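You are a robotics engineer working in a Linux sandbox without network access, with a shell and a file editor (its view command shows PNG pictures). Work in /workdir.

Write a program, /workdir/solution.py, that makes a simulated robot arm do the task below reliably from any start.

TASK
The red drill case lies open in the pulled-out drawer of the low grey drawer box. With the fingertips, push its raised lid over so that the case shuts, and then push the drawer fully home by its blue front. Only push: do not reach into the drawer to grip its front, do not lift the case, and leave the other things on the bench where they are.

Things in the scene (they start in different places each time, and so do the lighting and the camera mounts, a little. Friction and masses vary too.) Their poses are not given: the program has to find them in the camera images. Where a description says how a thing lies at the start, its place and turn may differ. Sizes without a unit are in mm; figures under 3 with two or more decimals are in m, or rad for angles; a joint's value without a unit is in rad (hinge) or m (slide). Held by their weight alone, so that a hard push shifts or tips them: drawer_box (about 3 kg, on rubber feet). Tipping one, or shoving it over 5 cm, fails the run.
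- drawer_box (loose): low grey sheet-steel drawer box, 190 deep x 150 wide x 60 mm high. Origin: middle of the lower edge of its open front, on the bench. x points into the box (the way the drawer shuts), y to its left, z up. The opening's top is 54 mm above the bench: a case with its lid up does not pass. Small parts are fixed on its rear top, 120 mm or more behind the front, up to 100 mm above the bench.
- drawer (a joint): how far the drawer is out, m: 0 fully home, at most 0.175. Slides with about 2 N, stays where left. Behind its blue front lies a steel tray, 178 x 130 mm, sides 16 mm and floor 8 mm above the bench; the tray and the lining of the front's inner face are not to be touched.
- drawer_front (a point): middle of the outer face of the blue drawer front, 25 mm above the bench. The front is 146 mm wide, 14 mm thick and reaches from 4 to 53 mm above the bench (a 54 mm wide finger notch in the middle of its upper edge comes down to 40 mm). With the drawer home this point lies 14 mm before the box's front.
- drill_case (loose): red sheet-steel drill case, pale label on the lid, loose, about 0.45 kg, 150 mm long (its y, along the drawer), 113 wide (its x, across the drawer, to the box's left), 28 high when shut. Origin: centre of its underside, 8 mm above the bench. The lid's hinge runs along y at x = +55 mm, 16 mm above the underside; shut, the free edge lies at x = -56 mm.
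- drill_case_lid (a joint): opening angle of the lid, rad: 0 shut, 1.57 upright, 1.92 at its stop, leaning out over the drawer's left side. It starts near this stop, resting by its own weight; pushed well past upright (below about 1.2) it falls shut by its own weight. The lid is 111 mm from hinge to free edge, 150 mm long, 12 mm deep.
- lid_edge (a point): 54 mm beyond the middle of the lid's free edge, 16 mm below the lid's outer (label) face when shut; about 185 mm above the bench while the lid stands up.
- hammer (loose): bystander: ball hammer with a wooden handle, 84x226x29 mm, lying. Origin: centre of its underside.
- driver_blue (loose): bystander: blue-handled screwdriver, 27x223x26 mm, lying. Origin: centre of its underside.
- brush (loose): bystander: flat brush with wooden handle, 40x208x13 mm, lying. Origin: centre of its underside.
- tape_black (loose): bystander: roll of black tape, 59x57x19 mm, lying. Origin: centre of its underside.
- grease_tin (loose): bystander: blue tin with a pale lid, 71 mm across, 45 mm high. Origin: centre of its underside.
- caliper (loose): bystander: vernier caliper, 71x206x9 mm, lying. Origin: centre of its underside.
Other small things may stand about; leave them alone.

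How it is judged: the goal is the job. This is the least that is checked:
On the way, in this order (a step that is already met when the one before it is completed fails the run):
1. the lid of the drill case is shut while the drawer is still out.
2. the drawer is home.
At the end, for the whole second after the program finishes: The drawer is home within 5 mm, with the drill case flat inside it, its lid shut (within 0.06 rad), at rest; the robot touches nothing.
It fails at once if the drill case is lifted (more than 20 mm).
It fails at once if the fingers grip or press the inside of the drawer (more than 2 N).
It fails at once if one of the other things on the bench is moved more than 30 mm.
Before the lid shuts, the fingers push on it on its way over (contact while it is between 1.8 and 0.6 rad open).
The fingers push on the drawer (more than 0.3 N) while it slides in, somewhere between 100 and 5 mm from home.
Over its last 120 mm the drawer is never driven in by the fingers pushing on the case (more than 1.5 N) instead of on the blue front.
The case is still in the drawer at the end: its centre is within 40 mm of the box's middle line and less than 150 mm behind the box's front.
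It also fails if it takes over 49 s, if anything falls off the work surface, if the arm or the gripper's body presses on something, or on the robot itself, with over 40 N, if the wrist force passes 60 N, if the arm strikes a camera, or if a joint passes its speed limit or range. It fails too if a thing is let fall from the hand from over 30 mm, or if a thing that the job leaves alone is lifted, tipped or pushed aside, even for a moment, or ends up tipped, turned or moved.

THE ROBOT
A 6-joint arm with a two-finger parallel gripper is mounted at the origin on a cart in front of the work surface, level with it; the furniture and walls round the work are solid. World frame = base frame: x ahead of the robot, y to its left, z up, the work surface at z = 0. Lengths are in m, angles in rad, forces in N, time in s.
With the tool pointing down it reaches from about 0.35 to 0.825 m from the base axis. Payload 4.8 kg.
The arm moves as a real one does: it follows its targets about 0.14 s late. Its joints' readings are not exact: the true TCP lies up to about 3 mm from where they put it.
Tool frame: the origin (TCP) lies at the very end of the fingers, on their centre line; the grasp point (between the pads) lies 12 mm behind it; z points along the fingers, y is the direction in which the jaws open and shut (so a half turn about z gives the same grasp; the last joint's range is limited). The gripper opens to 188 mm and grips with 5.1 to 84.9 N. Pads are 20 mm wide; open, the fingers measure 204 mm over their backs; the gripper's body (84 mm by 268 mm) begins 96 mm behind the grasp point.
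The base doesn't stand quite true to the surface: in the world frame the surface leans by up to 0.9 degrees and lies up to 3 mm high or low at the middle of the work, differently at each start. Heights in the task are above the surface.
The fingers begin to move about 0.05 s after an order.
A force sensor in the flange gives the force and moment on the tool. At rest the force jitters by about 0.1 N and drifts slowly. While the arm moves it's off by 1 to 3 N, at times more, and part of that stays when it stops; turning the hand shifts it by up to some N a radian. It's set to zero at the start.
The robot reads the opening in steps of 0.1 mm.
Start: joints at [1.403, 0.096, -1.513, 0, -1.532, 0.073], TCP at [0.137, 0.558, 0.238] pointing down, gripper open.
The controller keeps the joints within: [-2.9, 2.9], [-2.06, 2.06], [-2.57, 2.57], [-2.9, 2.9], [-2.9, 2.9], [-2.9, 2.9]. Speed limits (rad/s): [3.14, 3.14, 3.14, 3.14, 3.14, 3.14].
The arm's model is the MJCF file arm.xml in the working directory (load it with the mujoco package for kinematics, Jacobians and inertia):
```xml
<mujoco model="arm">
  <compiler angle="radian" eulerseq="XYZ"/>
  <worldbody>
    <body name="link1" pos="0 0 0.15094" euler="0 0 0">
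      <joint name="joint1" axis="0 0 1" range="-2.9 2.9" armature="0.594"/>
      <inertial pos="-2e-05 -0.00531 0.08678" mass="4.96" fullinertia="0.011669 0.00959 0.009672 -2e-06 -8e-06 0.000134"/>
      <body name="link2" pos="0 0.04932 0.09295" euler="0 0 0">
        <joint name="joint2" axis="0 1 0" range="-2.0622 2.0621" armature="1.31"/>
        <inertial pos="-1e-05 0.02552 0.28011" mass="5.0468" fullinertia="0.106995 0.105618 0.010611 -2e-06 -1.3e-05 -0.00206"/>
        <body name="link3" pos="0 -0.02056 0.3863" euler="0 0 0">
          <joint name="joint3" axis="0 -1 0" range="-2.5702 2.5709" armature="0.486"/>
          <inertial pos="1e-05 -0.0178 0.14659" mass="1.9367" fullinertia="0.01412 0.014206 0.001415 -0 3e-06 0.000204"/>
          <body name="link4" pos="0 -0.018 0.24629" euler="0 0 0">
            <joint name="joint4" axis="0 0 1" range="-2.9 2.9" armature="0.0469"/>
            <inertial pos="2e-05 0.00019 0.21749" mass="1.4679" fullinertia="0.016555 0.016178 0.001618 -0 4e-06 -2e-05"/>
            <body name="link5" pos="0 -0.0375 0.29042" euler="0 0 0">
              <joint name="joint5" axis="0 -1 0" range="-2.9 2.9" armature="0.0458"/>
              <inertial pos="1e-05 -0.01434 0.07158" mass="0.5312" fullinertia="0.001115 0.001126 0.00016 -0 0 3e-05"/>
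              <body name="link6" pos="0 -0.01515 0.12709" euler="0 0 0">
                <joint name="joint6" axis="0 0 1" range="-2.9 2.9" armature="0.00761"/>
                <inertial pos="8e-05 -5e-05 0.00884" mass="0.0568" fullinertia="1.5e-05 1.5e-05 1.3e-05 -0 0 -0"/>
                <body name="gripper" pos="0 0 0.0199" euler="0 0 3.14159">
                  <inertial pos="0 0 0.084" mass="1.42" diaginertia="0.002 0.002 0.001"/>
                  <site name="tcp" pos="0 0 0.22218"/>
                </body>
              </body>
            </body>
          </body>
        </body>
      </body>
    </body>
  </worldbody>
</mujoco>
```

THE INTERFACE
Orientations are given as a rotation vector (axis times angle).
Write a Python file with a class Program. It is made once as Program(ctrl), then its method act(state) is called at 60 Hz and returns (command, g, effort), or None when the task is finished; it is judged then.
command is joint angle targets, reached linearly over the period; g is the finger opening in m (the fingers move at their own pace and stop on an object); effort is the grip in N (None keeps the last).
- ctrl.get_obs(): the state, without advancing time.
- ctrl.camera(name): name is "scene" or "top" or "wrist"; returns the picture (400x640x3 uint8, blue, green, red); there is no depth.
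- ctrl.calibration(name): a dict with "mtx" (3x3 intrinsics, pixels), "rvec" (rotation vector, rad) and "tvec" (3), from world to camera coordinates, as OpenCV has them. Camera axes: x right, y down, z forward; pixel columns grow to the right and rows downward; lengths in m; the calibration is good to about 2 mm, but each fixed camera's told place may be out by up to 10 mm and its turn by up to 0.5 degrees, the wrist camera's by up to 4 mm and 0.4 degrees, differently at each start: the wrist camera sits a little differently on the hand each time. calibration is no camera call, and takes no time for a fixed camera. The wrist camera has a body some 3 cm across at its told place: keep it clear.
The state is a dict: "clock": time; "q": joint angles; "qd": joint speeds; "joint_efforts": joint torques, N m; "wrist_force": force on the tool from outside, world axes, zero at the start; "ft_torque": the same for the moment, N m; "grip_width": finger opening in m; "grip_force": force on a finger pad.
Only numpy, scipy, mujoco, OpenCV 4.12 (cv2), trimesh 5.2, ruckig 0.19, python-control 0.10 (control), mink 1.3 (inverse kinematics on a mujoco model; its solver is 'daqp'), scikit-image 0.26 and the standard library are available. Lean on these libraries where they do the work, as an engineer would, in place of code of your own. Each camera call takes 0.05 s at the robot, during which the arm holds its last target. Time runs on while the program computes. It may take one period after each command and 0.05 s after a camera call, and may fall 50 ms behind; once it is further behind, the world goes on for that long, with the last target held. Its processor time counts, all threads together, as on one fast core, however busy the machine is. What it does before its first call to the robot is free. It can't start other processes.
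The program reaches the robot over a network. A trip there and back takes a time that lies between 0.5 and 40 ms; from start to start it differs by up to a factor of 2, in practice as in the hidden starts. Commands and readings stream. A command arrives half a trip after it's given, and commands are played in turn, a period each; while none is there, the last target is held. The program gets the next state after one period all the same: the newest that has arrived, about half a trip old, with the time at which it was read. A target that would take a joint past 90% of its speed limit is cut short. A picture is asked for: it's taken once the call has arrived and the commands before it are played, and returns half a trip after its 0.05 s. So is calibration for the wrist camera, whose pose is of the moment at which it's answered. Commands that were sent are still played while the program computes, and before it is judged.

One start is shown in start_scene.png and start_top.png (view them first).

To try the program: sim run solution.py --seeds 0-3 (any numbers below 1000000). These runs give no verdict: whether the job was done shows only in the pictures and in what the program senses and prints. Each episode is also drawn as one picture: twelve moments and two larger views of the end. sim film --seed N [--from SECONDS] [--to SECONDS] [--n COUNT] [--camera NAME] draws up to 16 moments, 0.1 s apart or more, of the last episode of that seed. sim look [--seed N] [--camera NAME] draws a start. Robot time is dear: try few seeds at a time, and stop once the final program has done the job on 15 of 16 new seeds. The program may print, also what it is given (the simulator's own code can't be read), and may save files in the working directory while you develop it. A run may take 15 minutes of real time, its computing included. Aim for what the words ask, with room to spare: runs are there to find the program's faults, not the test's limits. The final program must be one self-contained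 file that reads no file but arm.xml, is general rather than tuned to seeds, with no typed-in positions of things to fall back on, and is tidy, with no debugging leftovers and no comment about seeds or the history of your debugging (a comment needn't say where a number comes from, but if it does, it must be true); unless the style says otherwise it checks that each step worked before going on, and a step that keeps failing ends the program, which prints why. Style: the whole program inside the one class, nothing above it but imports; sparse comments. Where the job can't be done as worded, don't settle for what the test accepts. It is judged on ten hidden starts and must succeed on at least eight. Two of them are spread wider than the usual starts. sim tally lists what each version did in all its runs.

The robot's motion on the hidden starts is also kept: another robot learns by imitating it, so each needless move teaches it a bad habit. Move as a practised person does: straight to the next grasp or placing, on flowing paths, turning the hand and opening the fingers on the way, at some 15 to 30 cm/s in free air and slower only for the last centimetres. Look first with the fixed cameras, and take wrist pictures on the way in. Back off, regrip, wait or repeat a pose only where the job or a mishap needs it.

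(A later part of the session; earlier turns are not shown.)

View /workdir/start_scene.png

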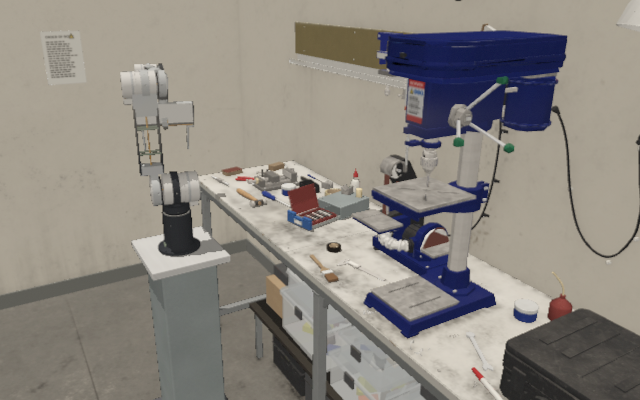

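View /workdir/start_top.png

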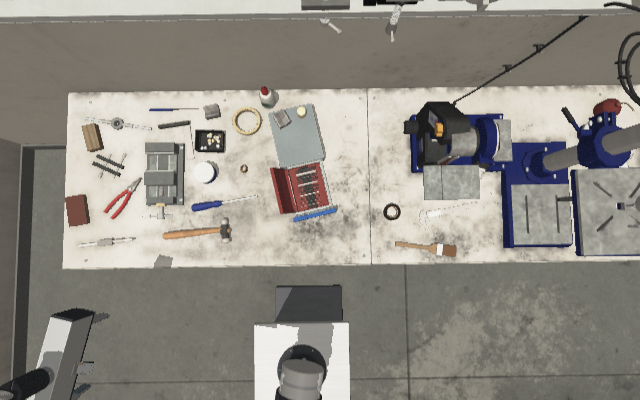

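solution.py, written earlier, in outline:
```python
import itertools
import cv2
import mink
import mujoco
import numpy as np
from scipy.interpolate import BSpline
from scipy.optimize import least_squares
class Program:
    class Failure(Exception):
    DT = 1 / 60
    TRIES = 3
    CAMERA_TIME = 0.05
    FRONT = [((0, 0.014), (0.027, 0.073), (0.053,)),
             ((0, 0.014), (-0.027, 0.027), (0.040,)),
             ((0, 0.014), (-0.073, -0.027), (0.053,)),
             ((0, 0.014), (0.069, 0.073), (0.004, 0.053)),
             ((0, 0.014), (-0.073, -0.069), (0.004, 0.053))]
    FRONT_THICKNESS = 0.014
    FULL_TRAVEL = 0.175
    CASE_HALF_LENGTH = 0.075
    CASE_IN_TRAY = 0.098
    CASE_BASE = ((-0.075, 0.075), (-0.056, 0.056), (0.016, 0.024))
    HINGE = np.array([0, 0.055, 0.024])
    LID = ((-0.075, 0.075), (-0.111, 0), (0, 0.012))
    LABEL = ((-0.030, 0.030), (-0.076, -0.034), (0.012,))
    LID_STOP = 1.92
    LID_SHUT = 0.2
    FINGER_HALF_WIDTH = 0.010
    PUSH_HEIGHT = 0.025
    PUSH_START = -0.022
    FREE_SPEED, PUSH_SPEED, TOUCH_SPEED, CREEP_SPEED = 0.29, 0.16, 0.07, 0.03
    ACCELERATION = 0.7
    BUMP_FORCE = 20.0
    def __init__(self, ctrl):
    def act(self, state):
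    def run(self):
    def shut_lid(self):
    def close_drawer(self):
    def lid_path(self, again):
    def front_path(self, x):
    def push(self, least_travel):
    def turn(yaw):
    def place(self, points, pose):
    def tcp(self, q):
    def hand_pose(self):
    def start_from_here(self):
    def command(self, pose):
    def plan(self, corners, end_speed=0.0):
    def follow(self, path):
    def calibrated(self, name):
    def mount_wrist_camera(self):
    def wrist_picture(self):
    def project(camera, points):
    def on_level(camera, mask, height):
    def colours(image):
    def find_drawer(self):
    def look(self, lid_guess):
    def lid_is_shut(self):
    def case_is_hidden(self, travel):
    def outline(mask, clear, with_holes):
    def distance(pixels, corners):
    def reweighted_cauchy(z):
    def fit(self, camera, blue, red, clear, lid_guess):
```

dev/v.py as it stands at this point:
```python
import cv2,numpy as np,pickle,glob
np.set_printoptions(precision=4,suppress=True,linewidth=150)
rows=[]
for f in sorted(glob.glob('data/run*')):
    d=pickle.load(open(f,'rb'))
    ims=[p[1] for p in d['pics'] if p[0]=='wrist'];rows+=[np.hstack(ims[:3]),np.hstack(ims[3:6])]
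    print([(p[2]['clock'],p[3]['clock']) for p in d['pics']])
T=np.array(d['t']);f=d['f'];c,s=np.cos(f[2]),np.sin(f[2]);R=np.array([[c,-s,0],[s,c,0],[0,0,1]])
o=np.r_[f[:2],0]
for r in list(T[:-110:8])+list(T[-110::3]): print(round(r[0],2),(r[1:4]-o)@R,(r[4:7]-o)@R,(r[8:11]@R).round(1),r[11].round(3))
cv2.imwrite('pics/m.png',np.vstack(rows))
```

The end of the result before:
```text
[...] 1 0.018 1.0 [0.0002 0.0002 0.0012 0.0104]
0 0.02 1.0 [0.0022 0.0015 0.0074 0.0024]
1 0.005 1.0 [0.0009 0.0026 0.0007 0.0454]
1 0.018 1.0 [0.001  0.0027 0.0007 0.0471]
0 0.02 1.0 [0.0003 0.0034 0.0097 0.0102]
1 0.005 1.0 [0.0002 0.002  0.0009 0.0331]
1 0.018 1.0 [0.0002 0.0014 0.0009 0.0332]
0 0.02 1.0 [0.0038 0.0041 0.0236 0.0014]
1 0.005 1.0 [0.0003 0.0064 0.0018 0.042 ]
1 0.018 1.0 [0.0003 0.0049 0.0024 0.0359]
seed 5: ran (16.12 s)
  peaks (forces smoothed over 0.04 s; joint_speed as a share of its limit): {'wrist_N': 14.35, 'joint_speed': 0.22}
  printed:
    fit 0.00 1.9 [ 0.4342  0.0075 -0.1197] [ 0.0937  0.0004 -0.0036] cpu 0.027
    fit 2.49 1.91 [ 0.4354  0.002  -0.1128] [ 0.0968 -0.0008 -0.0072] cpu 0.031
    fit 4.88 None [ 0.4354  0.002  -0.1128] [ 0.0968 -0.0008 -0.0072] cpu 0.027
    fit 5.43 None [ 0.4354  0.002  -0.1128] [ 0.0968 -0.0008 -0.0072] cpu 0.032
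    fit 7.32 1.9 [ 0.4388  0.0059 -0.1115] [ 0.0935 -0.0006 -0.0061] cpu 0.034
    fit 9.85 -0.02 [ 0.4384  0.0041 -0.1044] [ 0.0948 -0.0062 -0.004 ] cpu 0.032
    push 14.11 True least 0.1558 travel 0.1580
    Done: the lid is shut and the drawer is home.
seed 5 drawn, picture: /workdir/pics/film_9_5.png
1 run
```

```bash
cd /workdir; sed -n '/Vision;/,$p' solution.py; sim run solution.py --seeds 100-107
```

```text
    # Vision; a camera is (intrinsics, rotation to the world, place)

    def calibrated(self, name):
        calibration = self.ctrl.calibration(name)
        rotation = cv2.Rodrigues(np.asarray(calibration["rvec"], float))[0].T
        return calibration["mtx"], rotation, -rotation @ np.ravel(calibration["tvec"])

    def mount_wrist_camera(self):
        intrinsics, rotation, centre = self.calibrated("wrist")
        position, hand = self.tcp(self.ctrl.get_obs()["q"])
        self.mount = intrinsics, hand.T @ rotation, hand.T @ (centre - position)

    def wrist_picture(self):
        image = self.ctrl.camera("wrist")
        before, after = self.state, self.ctrl.get_obs()
        share = 1 - self.CAMERA_TIME / max(after["clock"] - before["clock"], self.CAMERA_TIME)
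        position, hand = self.tcp(before["q"] + share * (after["q"] - before["q"]))
        intrinsics, rotation, centre = self.mount
        return image, (intrinsics, hand @ rotation, position + hand @ centre)

    @staticmethod
    def project(camera, points):
        intrinsics, rotation, centre = camera
        pixels = (np.asarray(points) - centre) @ rotation @ intrinsics.T
        return pixels[:, :2] / pixels[:, 2:]

    @staticmethod
    def on_level(camera, mask, height):
        """Where a mask's pixels lie in the world if they are at the given height."""
        intrinsics, rotation, centre = camera
        rows, columns = np.nonzero(mask)
        rays = np.c_[columns, rows, np.ones(len(rows))] @ np.linalg.inv(intrinsics).T @ rotation.T
        return (centre + rays * (height - centre[2]) / rays[:, 2:])[:, :2]

    @staticmethod
    def colours(image):
        """Blue and red masks, with the lighting's tint halved."""
        samples = image[::8, ::8].reshape(-1, 3) + 1.0
        tint = np.median(samples / samples.mean(axis=1, keepdims=True), axis=0)
        hsv = cv2.cvtColor(cv2.transform(image, np.diag(tint ** -0.5)), cv2.COLOR_BGR2HSV)
        blue = cv2.inRange(hsv, (100, 80, 40), (114, 255, 255))
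        red = cv2.inRange(hsv, (0, 65, 25), (8, 255, 255)) | cv2.inRange(hsv, (168, 65, 25), (180, 255, 255))
        return [cv2.morphologyEx(mask, cv2.MORPH_CLOSE, np.ones((3, 3))) for mask in (blue, red)]

    def find_drawer(self):
        """Finds, in the top picture, the blue bar that has the red case behind it."""
        camera = self.calibrated("top")
        for _ in range(self.TRIES):
            blue, red = self.colours(self.ctrl.camera("top"))
            reds = self.on_level(camera, red, 0.03)
            _, labels, stats, _ = cv2.connectedComponentsWithStats(blue)
            candidates = []
            for label in 1 + np.flatnonzero(stats[1:, cv2.CC_STAT_AREA] > 50):
                points = self.on_level(camera, labels == label, 0.05)
                middle = points.mean(axis=0)
                along, across = np.linalg.svd(points - middle, full_matrices=False)[2]
                if not 0.12 < np.ptp(points @ along) < 0.18:
                    continue
                for inward in (across, -across):
                    behind, aside = (reds - middle) @ inward, (reds - middle) @ along
                    count = np.sum((behind > 0) & (behind < 0.18) & (np.abs(aside) < 0.1))
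                    origin = middle - inward * self.FRONT_THICKNESS / 2
                    candidates.append((count, *origin, np.arctan2(inward[1], inward[0])))
            if candidates and max(candidates)[0] > 300:
                self.drawer = np.array(max(candidates)[1:])
                self.case = np.array([self.CASE_IN_TRAY, 0, 0])
                self.fit(camera, blue, red, np.full(blue.shape, 255, np.uint8), self.LID_STOP)
                return
        raise self.Failure("found no blue drawer front with a red case behind it")

    def look(self, lid_guess):
        image, camera = self.wrist_picture()
        # The hand fills the bottom of the picture, and the fingers reach up from there.
        u, v = self.project(self.mount, np.zeros((1, 3)))[0].astype(int)
        clear = np.zeros(image.shape[:2], np.uint8)
        clear[3:v + 75, 3:-3] = 255
        clear[v - 20:, u - 45:u + 45] = 0
        return self.fit(camera, *self.colours(image), clear, lid_guess)

    def lid_is_shut(self):
        angle = self.look(0.0)
        return angle is not None and abs(angle) < self.LID_SHUT

    def case_is_hidden(self, travel):
        image, camera = self.wrist_picture()
        blue, red = self.colours(image)
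        shown = []
        for mask, height, depth in ((blue, 0.05, 0.03), (red, 0.036, 0.08)):
            offsets = (self.on_level(camera, mask, height) - self.frame[:2]) @ self.turn(self.frame[2])[:2, :2]
            shown.append(np.sum(np.all(np.abs(offsets - (travel, 0)) < (depth, 0.06), axis=1)))
        return shown[0] > 500 and shown[1] < 100

    @staticmethod
    def outline(mask, clear, with_holes):
        mode = cv2.RETR_LIST if with_holes else cv2.RETR_EXTERNAL
        contours = [c[:, 0] for c in cv2.findContours(mask, mode, cv2.CHAIN_APPROX_NONE)[0] if len(c) > 25]
        points = np.vstack([np.zeros((0, 2), int)] + contours)
        return points[clear[points[:, 1], points[:, 0]] > 0]

    @staticmethod
    def distance(pixels, corners):
        """Signed distance of pixels from the convex hull of corners, negative inside."""
        hull = corners[cv2.convexHull(corners.astype(np.float32), returnPoints=False)[:, 0]]
        edges = np.concatenate([hull[1:], hull[:1]]) - hull
        normals = edges[:, ::-1] * (1, -1) / np.hypot(*edges.T)[:, None]
        return (normals @ pixels.T - (normals * hull).sum(axis=1)[:, None]).max(axis=0)

    @staticmethod
    def reweighted_cauchy(z):
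        """Cauchy loss without its curvature term, which converges from further away."""
        return np.array([np.log1p(z), 1 / (1 + z), np.zeros_like(z)])

    def fit(self, camera, blue, red, clear, lid_guess):
        """Refines drawer and case on the masks' outlines; the lid's angle, or None if no match."""
        *front_parts, base, lid, label = (np.array(list(itertools.product(*box))) for box in
                                   (*self.FRONT, self.CASE_BASE, self.LID, self.LABEL))
        lowered = lid_guess < 1

        def misses(p, blues, reds):
            drawer, case, angle, height = p[:3], p[3:6], p[6], p[7]
            view = (camera[0], self.turn(-drawer[2]) @ camera[1],
                    self.turn(-drawer[2]) @ (camera[2] - (*drawer[:2], height)))
            c, s = np.cos(angle), np.sin(angle)
            swung = np.vstack([lid, label]) @ np.array([[1, 0, 0], [0, c, -s], [0, s, c]]) + self.HINGE
            corners = self.project(view, self.place(np.vstack([base, swung]), case))
            front = np.min([self.distance(blues, self.project(view, part)) for part in front_parts], axis=0)
            body = np.minimum(self.distance(reds, corners[:8]), self.distance(reds, corners[8:16]))
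            if lowered:
                body = np.maximum(body, -self.distance(reds, corners[16:]))
            # Contour pixels lie half a pixel inside the true edge.
            return front + 0.5, body + 0.5

        guess = np.r_[self.drawer, self.case, lid_guess, 0]
        near_red, near_blue = (cv2.dilate(mask, np.ones((5, 5))) for mask in (red, blue))
        outlines = self.outline(blue, clear & ~near_red, False), self.outline(red, clear & ~near_blue, lowered)
        gate = 0.035 * camera[0][0, 0] / camera[2][2]
        outlines = [points[miss < gate] for points, miss in zip(outlines, misses(guess, *outlines))]
        if min(map(len, outlines)) < 40:
            return None
        outlines = [points[::len(points) // 120 + 1] for points in outlines]

        shifts = itertools.product(np.linspace(-0.018, 0.018, 5), repeat=2)
        best = min((guess + np.pad(shift, (0, 6)) for shift in shifts),
                   key=lambda p: np.log1p((np.concatenate(misses(p, *outlines)) / 6) ** 2).sum())
        spread = np.array([0.02, 0.02, 0.03, 0.004, 0.003, 0.015, 0.1, 0.003])
        for scale in (5.0, 1.5):
            best = least_squares(lambda p: np.concatenate([*misses(p, *outlines), (p - guess) * scale / spread]),
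                                 best, loss=self.reweighted_cauchy, f_scale=scale, x_scale=spread,
                                 max_nfev=6, ftol=1e-3).x
        if min(np.mean(np.abs(miss) < 3) for miss in misses(best, *outlines)) < 0.6:
            return None
        self.drawer, self.case = best[:3], best[3:6]
        return best[6]
seed 100: ran (9.5 s)
  peaks (forces smoothed over 0.04 s; joint_speed as a share of its limit): {'wrist_N': 12.62, 'joint_speed': 0.17}
  printed:
    Done: the lid is shut and the drawer is home.
seed 101: ran (9.75 s)
  peaks (forces smoothed over 0.04 s; joint_speed as a share of its limit): {'wrist_N': 14.22, 'joint_speed': 0.2}
  printed:
    Done: the lid is shut and the drawer is home.
seed 102: ran (9.67 s)
  peaks (forces smoothed over 0.04 s; joint_speed as a share of its limit): {'wrist_N': 13.71, 'joint_speed': 0.18}
  printed:
    Done: the lid is shut and the drawer is home.
seed 103: ran (9.61 s)
  peaks (forces smoothed over 0.04 s; joint_speed as a share of its limit): {'wrist_N': 13.46, 'joint_speed': 0.2}
  printed:
    Done: the lid is shut and the drawer is home.
seed 104: ran (9.31 s, 0.06 s of it while the program computed)
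  peaks (forces smoothed over 0.04 s; joint_speed as a share of its limit): {'wrist_N': 13.4, 'joint_speed': 0.17}
  printed:
    Done: the lid is shut and the drawer is home.
seed 105: ran (9.63 s)
  peaks (forces smoothed over 0.04 s; joint_speed as a share of its limit): {'wrist_N': 13.18, 'joint_speed': 0.18}
  printed:
    Done: the lid is shut and the drawer is home.
seed 106: ran (9.67 s)
  peaks (forces smoothed over 0.04 s; joint_speed as a share of its limit): {'wrist_N': 13.54, 'joint_speed': 0.19}
  printed:
    Done: the lid is shut and the drawer is home.
seed 107: ran (9.7 s)
  peaks (forces smoothed over 0.04 s; joint_speed as a share of its limit): {'wrist_N': 12.39, 'joint_speed': 0.19}
  printed:
    Done: the lid is shut and the drawer is home.
seed 100 drawn, picture: /workdir/pics/film_17_100.png
seed 101 drawn, picture: /workdir/pics/film_17_101.png
seed 102 drawn, picture: /workdir/pics/film_17_102.png
seed 103 drawn, picture: /workdir/pics/film_17_103.png
seed 104 drawn, picture: /workdir/pics/film_17_104.png
seed 105 drawn, picture: /workdir/pics/film_17_105.png
seed 106 drawn, picture: /workdir/pics/film_17_106.png
seed 107 drawn, picture: /workdir/pics/film_17_107.png
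8 run
```

```bash
cd /workdir; python - <<'E'
import ast
s=open('solution.py').read()
n=s.replace('''        *front_parts, base, lid, label = (np.array(list(itertools.product(*box))) for box in
                                   (*self.FRONT, self.CASE_BASE, self.LID, self.LABEL))
''','''        *front_parts, base, lid, label = (np.array(list(itertools.product(*box))) for box in
                                          (*self.FRONT, self.CASE_BASE, self.LID, self.LABEL))
''')
assert ast.dump(ast.parse(s))==ast.dump(ast.parse(n));open('solution.py','w').write(n)
E
sim run solution.py --seeds 108-115 | grep -v -e printed -e drawn; sim tally; python - <<'E'
import cv2,numpy as np,glob
o=[]
for s in range(100,116):
    im=cv2.imread(glob.glob(f'pics/film_*_{s}.png')[0]);o.append(np.hstack([im[675:960,130:480],cv2.resize(im[740:990,740:1090],(400,285))]))
cv2.imwrite('pics/m.png',np.vstack([np.hstack(o[i:i+2]) for i in range(0,8,2)]))
cv2.imwrite('pics/z.png',np.vstack([np.hstack(o[i:i+2]) for i in range(8,16,2)]))
E
```

View /workdir/pics/m.png

View /workdir/pics/z.png

```text
seed 108: ran (9.7 s)
  peaks (forces smoothed over 0.04 s; joint_speed as a share of its limit): {'wrist_N': 13.67, 'joint_speed': 0.18}
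    Done: the lid is shut and the drawer is home.
seed 109: ran (9.4 s)
  peaks (forces smoothed over 0.04 s; joint_speed as a share of its limit): {'wrist_N': 13.57, 'joint_speed': 0.17}
    Done: the lid is shut and the drawer is home.
seed 110: ran (9.15 s)
  peaks (forces smoothed over 0.04 s; joint_speed as a share of its limit): {'wrist_N': 14.97, 'joint_speed': 0.17}
    Done: the lid is shut and the drawer is home.
seed 111: ran (9.35 s)
  peaks (forces smoothed over 0.04 s; joint_speed as a share of its limit): {'wrist_N': 13.14, 'joint_speed': 0.19}
    Done: the lid is shut and the drawer is home.
seed 112: ran (9.03 s)
  peaks (forces smoothed over 0.04 s; joint_speed as a share of its limit): {'wrist_N': 14.68, 'joint_speed': 0.17}
    Done: the lid is shut and the drawer is home.
seed 113: ran (9.61 s)
  peaks (forces smoothed over 0.04 s; joint_speed as a share of its limit): {'wrist_N': 13.05, 'joint_speed': 0.22}
    Done: the lid is shut and the drawer is home.
seed 114: ran (9.45 s)
  peaks (forces smoothed over 0.04 s; joint_speed as a share of its limit): {'wrist_N': 13.1, 'joint_speed': 0.2}
    Done: the lid is shut and the drawer is home.
seed 115: ran (9.47 s)
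  peaks (forces smoothed over 0.04 s; joint_speed as a share of its limit): {'wrist_N': 12.48, 'joint_speed': 0.19}
    Done: the lid is shut and the drawer is home.
8 run
version 1, dev/cap.py: 2 runs, on seeds 0-1; peak wrist force 2 N, highest fall 0 mm, largest shift of a thing to be left alone 0 mm
version 2, dev/v0.py: 2 runs, on seeds 0-1; peak wrist force 15 N, highest fall 0 mm, largest shift of a thing to be left alone 0 mm
version 3, dev/logged.py: 4 runs, on seeds 1-4; peak wrist force 14 N, highest fall 0 mm, largest shift of a thing to be left alone 0 mm
version 4, dev/fault.py: 1 runs, on seeds 5; peak wrist force 14 N, highest fall 0 mm, largest shift of a thing to be left alone 0 mm
version 5, solution.py: 8 runs, on seeds 100-107; peak wrist force 14 N, highest fall 0 mm, largest shift of a thing to be left alone 0 mm
version 6, solution.py as it stands: 8 runs, on seeds 108-115; peak wrist force 15 N, highest fall 0 mm, largest shift of a thing to be left alone 0 mm
```

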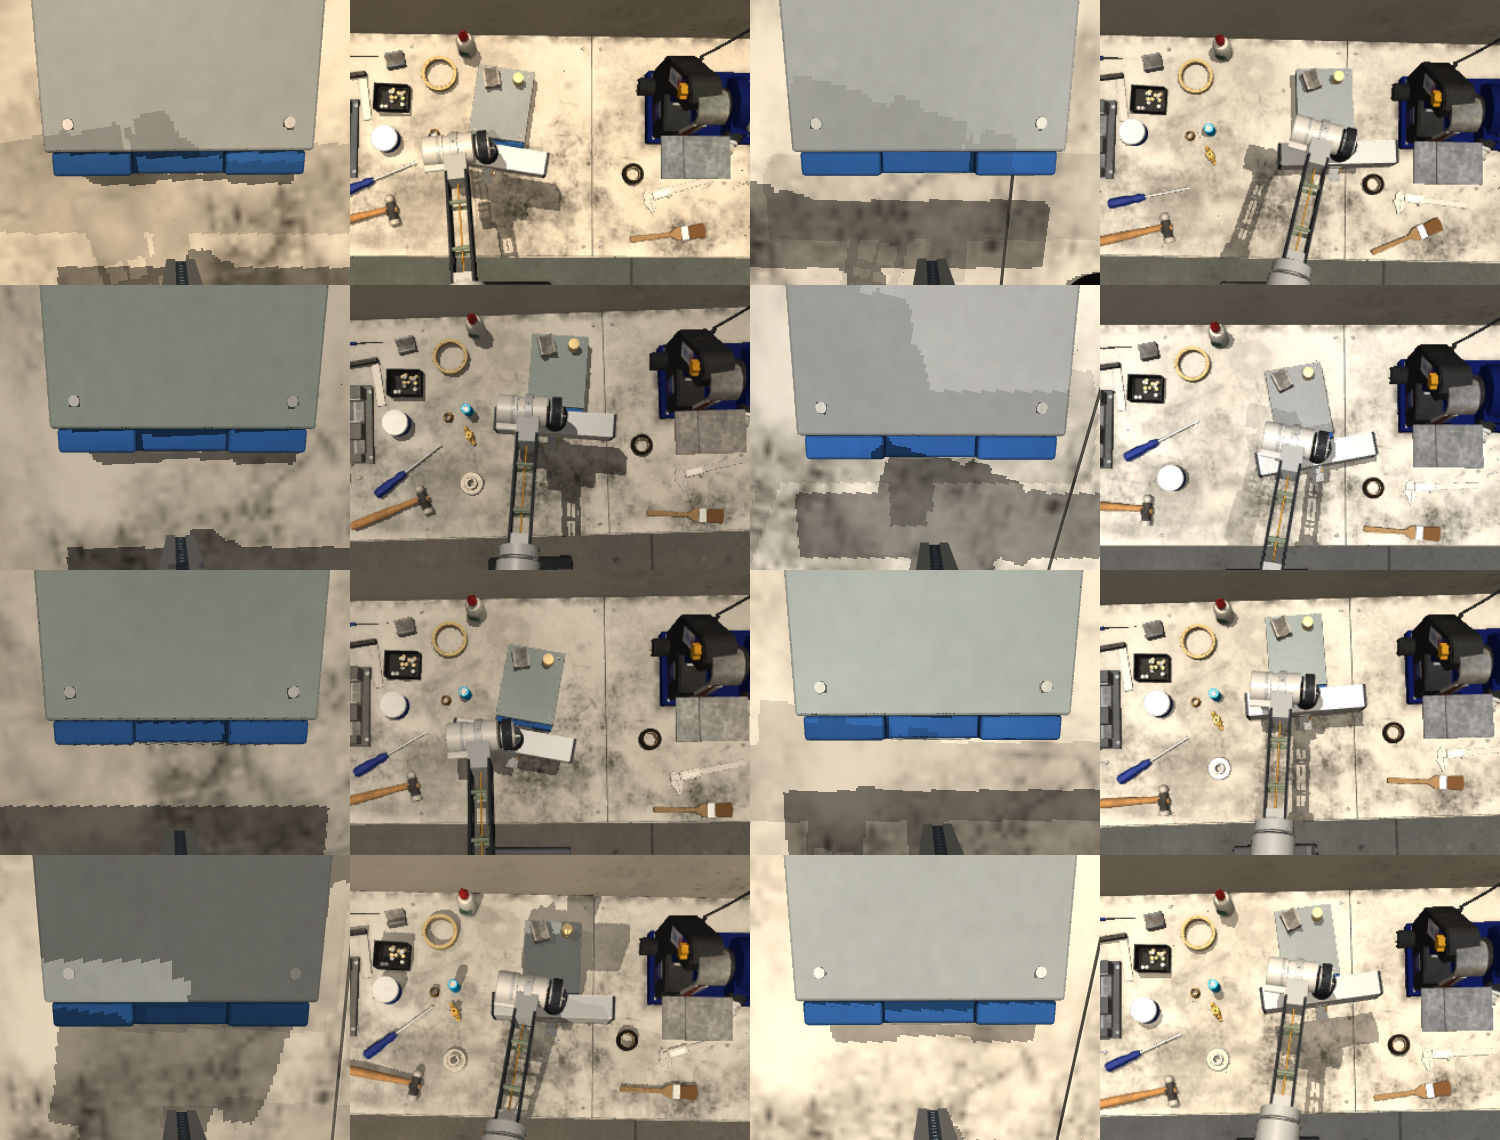

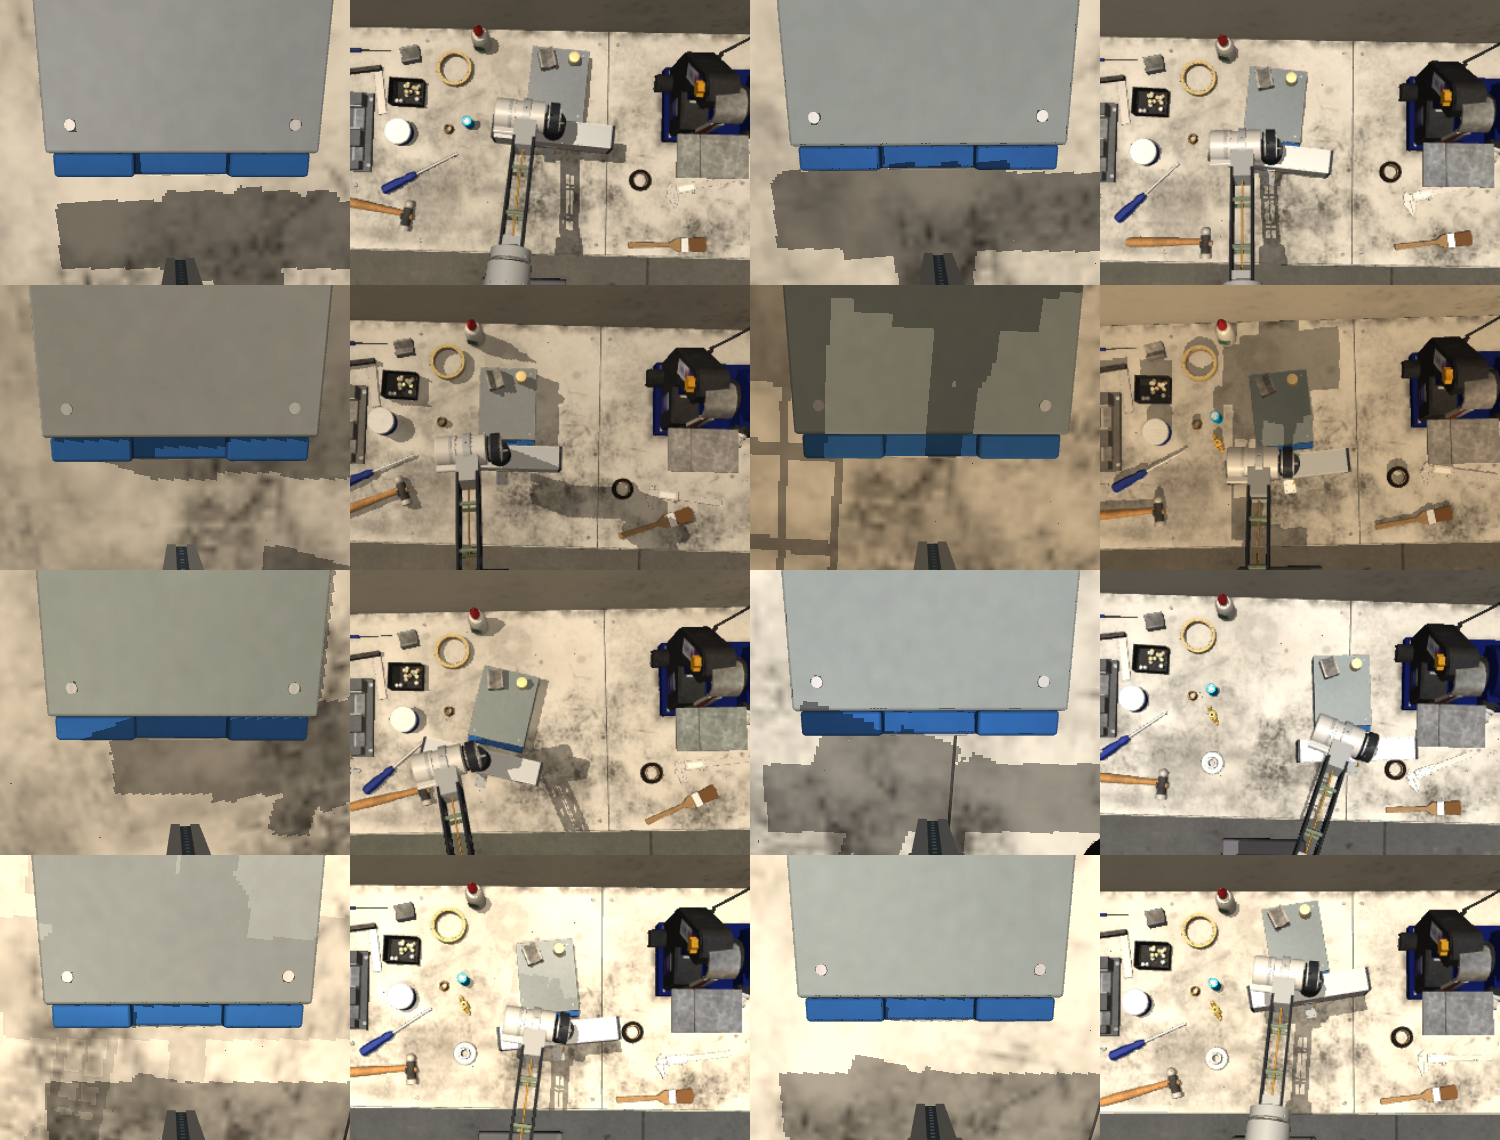

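```bash
cd /workdir; python - <<'E'
import cv2,numpy as np,glob,pickle
from solution import Program
np.set_printoptions(precision=3,suppress=True)
cap=pickle.load(open(sorted(glob.glob('data/cap*'))[0],'rb'))
class C:
    def calibration(s,n): return cap[n+'_cal']
    def camera(s,n): return s.im
c=C();P=Program(c);H=[]
for s in range(2,26):
    c.im=cv2.imread(f'data/top_{s}.png');P.find_drawer();H.append(np.r_[P.place([.155,0,0],P.drawer)[:2],P.place([.155,-.134,0],P.drawer)[:2],P.drawer[2]])
H=np.array(H);print(H[np.argsort(H[:,1])])
a=cv2.resize(cap['top'][80:230,370:520],None,fx=6,fy=6,interpolation=cv2.INTER_CUBIC)
b=cv2.resize(cap['scene'][130:280,320:470],None,fx=6,fy=6,interpolation=cv2.INTER_CUBIC)
cv2.imwrite('pics/z.png',np.hstack([a,b]))
E
```

View /workdir/pics/z.png

```text
[[ 0.59  -0.161  0.567 -0.293 -0.177]
 [ 0.635 -0.141  0.637 -0.275  0.014]
 [ 0.622 -0.141  0.639 -0.274  0.123]
 [ 0.646 -0.125  0.637 -0.259 -0.064]
 [ 0.579 -0.12   0.584 -0.253  0.038]
 [ 0.565 -0.119  0.563 -0.253 -0.018]
 [ 0.626 -0.101  0.604 -0.233 -0.167]
 [ 0.645 -0.097  0.632 -0.23  -0.093]
 [ 0.551 -0.096  0.518 -0.226 -0.246]
 [ 0.595 -0.087  0.609 -0.22   0.105]
 [ 0.635 -0.073  0.64  -0.207  0.042]
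 [ 0.628 -0.061  0.629 -0.195  0.004]
 [ 0.653 -0.06   0.64  -0.193 -0.101]
 [ 0.641 -0.05   0.626 -0.183 -0.116]
 [ 0.558 -0.042  0.582 -0.174  0.176]
 [ 0.609 -0.025  0.58  -0.155 -0.221]
 [ 0.664 -0.017  0.637 -0.148 -0.205]
 [ 0.64  -0.016  0.638 -0.15  -0.016]
 [ 0.563 -0.008  0.548 -0.141 -0.119]
 [ 0.572  0.014  0.54  -0.116 -0.246]
 [ 0.589  0.032  0.575 -0.101 -0.103]
 [ 0.568  0.05   0.532 -0.079 -0.27 ]
 [ 0.574  0.052  0.545 -0.079 -0.224]
 [ 0.616  0.053  0.584 -0.077 -0.243]]
```

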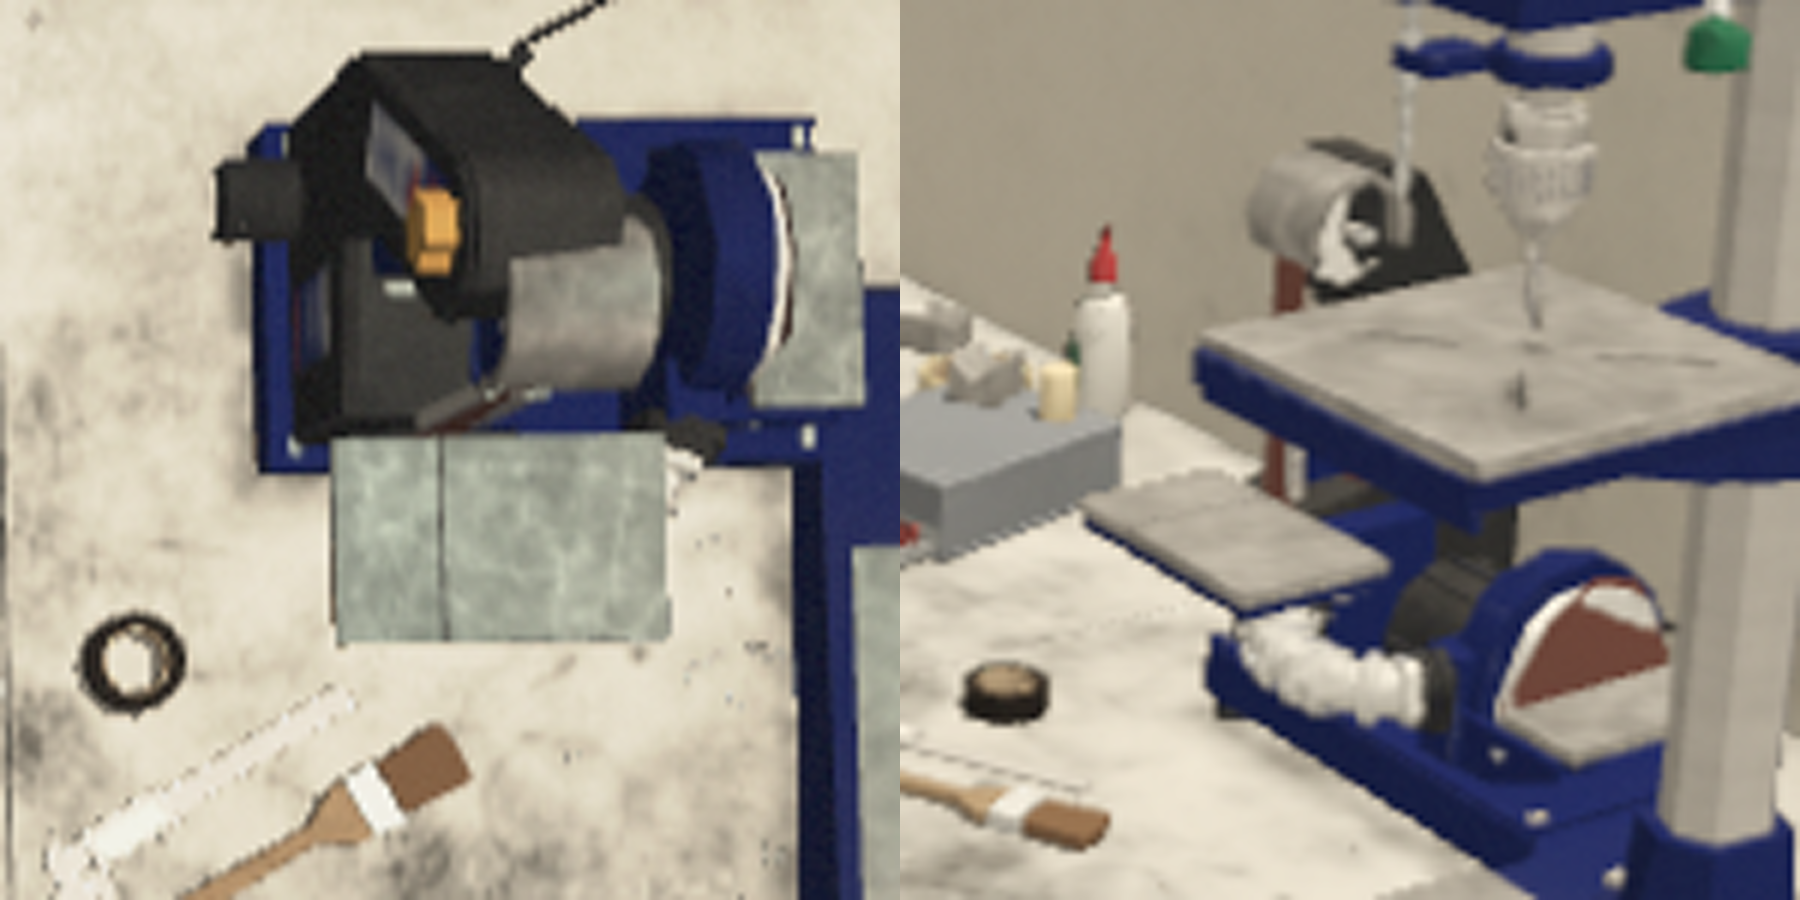

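```bash
cd /workdir; python - <<'E'
import cv2,numpy as np,glob,pickle
cap=pickle.load(open(sorted(glob.glob('data/cap*'))[0],'rb'))
M=lambda c:c['mtx']@np.c_[cv2.Rodrigues(c['rvec'])[0],c['tvec']]
for t,s in(((338,642),(1083,507)),((333,437),(1205,470)),((668,638),(1243,602))):
    X=cv2.triangulatePoints(M(cap['top_cal']),M(cap['scene_cal']),np.array([370+t[0]/6-.5,80+t[1]/6-.5]),np.array([320+(s[0]-900)/6-.5,130+s[1]/6-.5]));print((X[:3]/X[3]).ravel().round(3))
E
ls; rm -rf __pycache__
```

```text
[ 0.552 -0.378  0.168]
[ 0.651 -0.374  0.17 ]
[ 0.549 -0.545  0.168]
arm.xml
data
dev
pics
solution.py
start_scene.png
start_top.png
```

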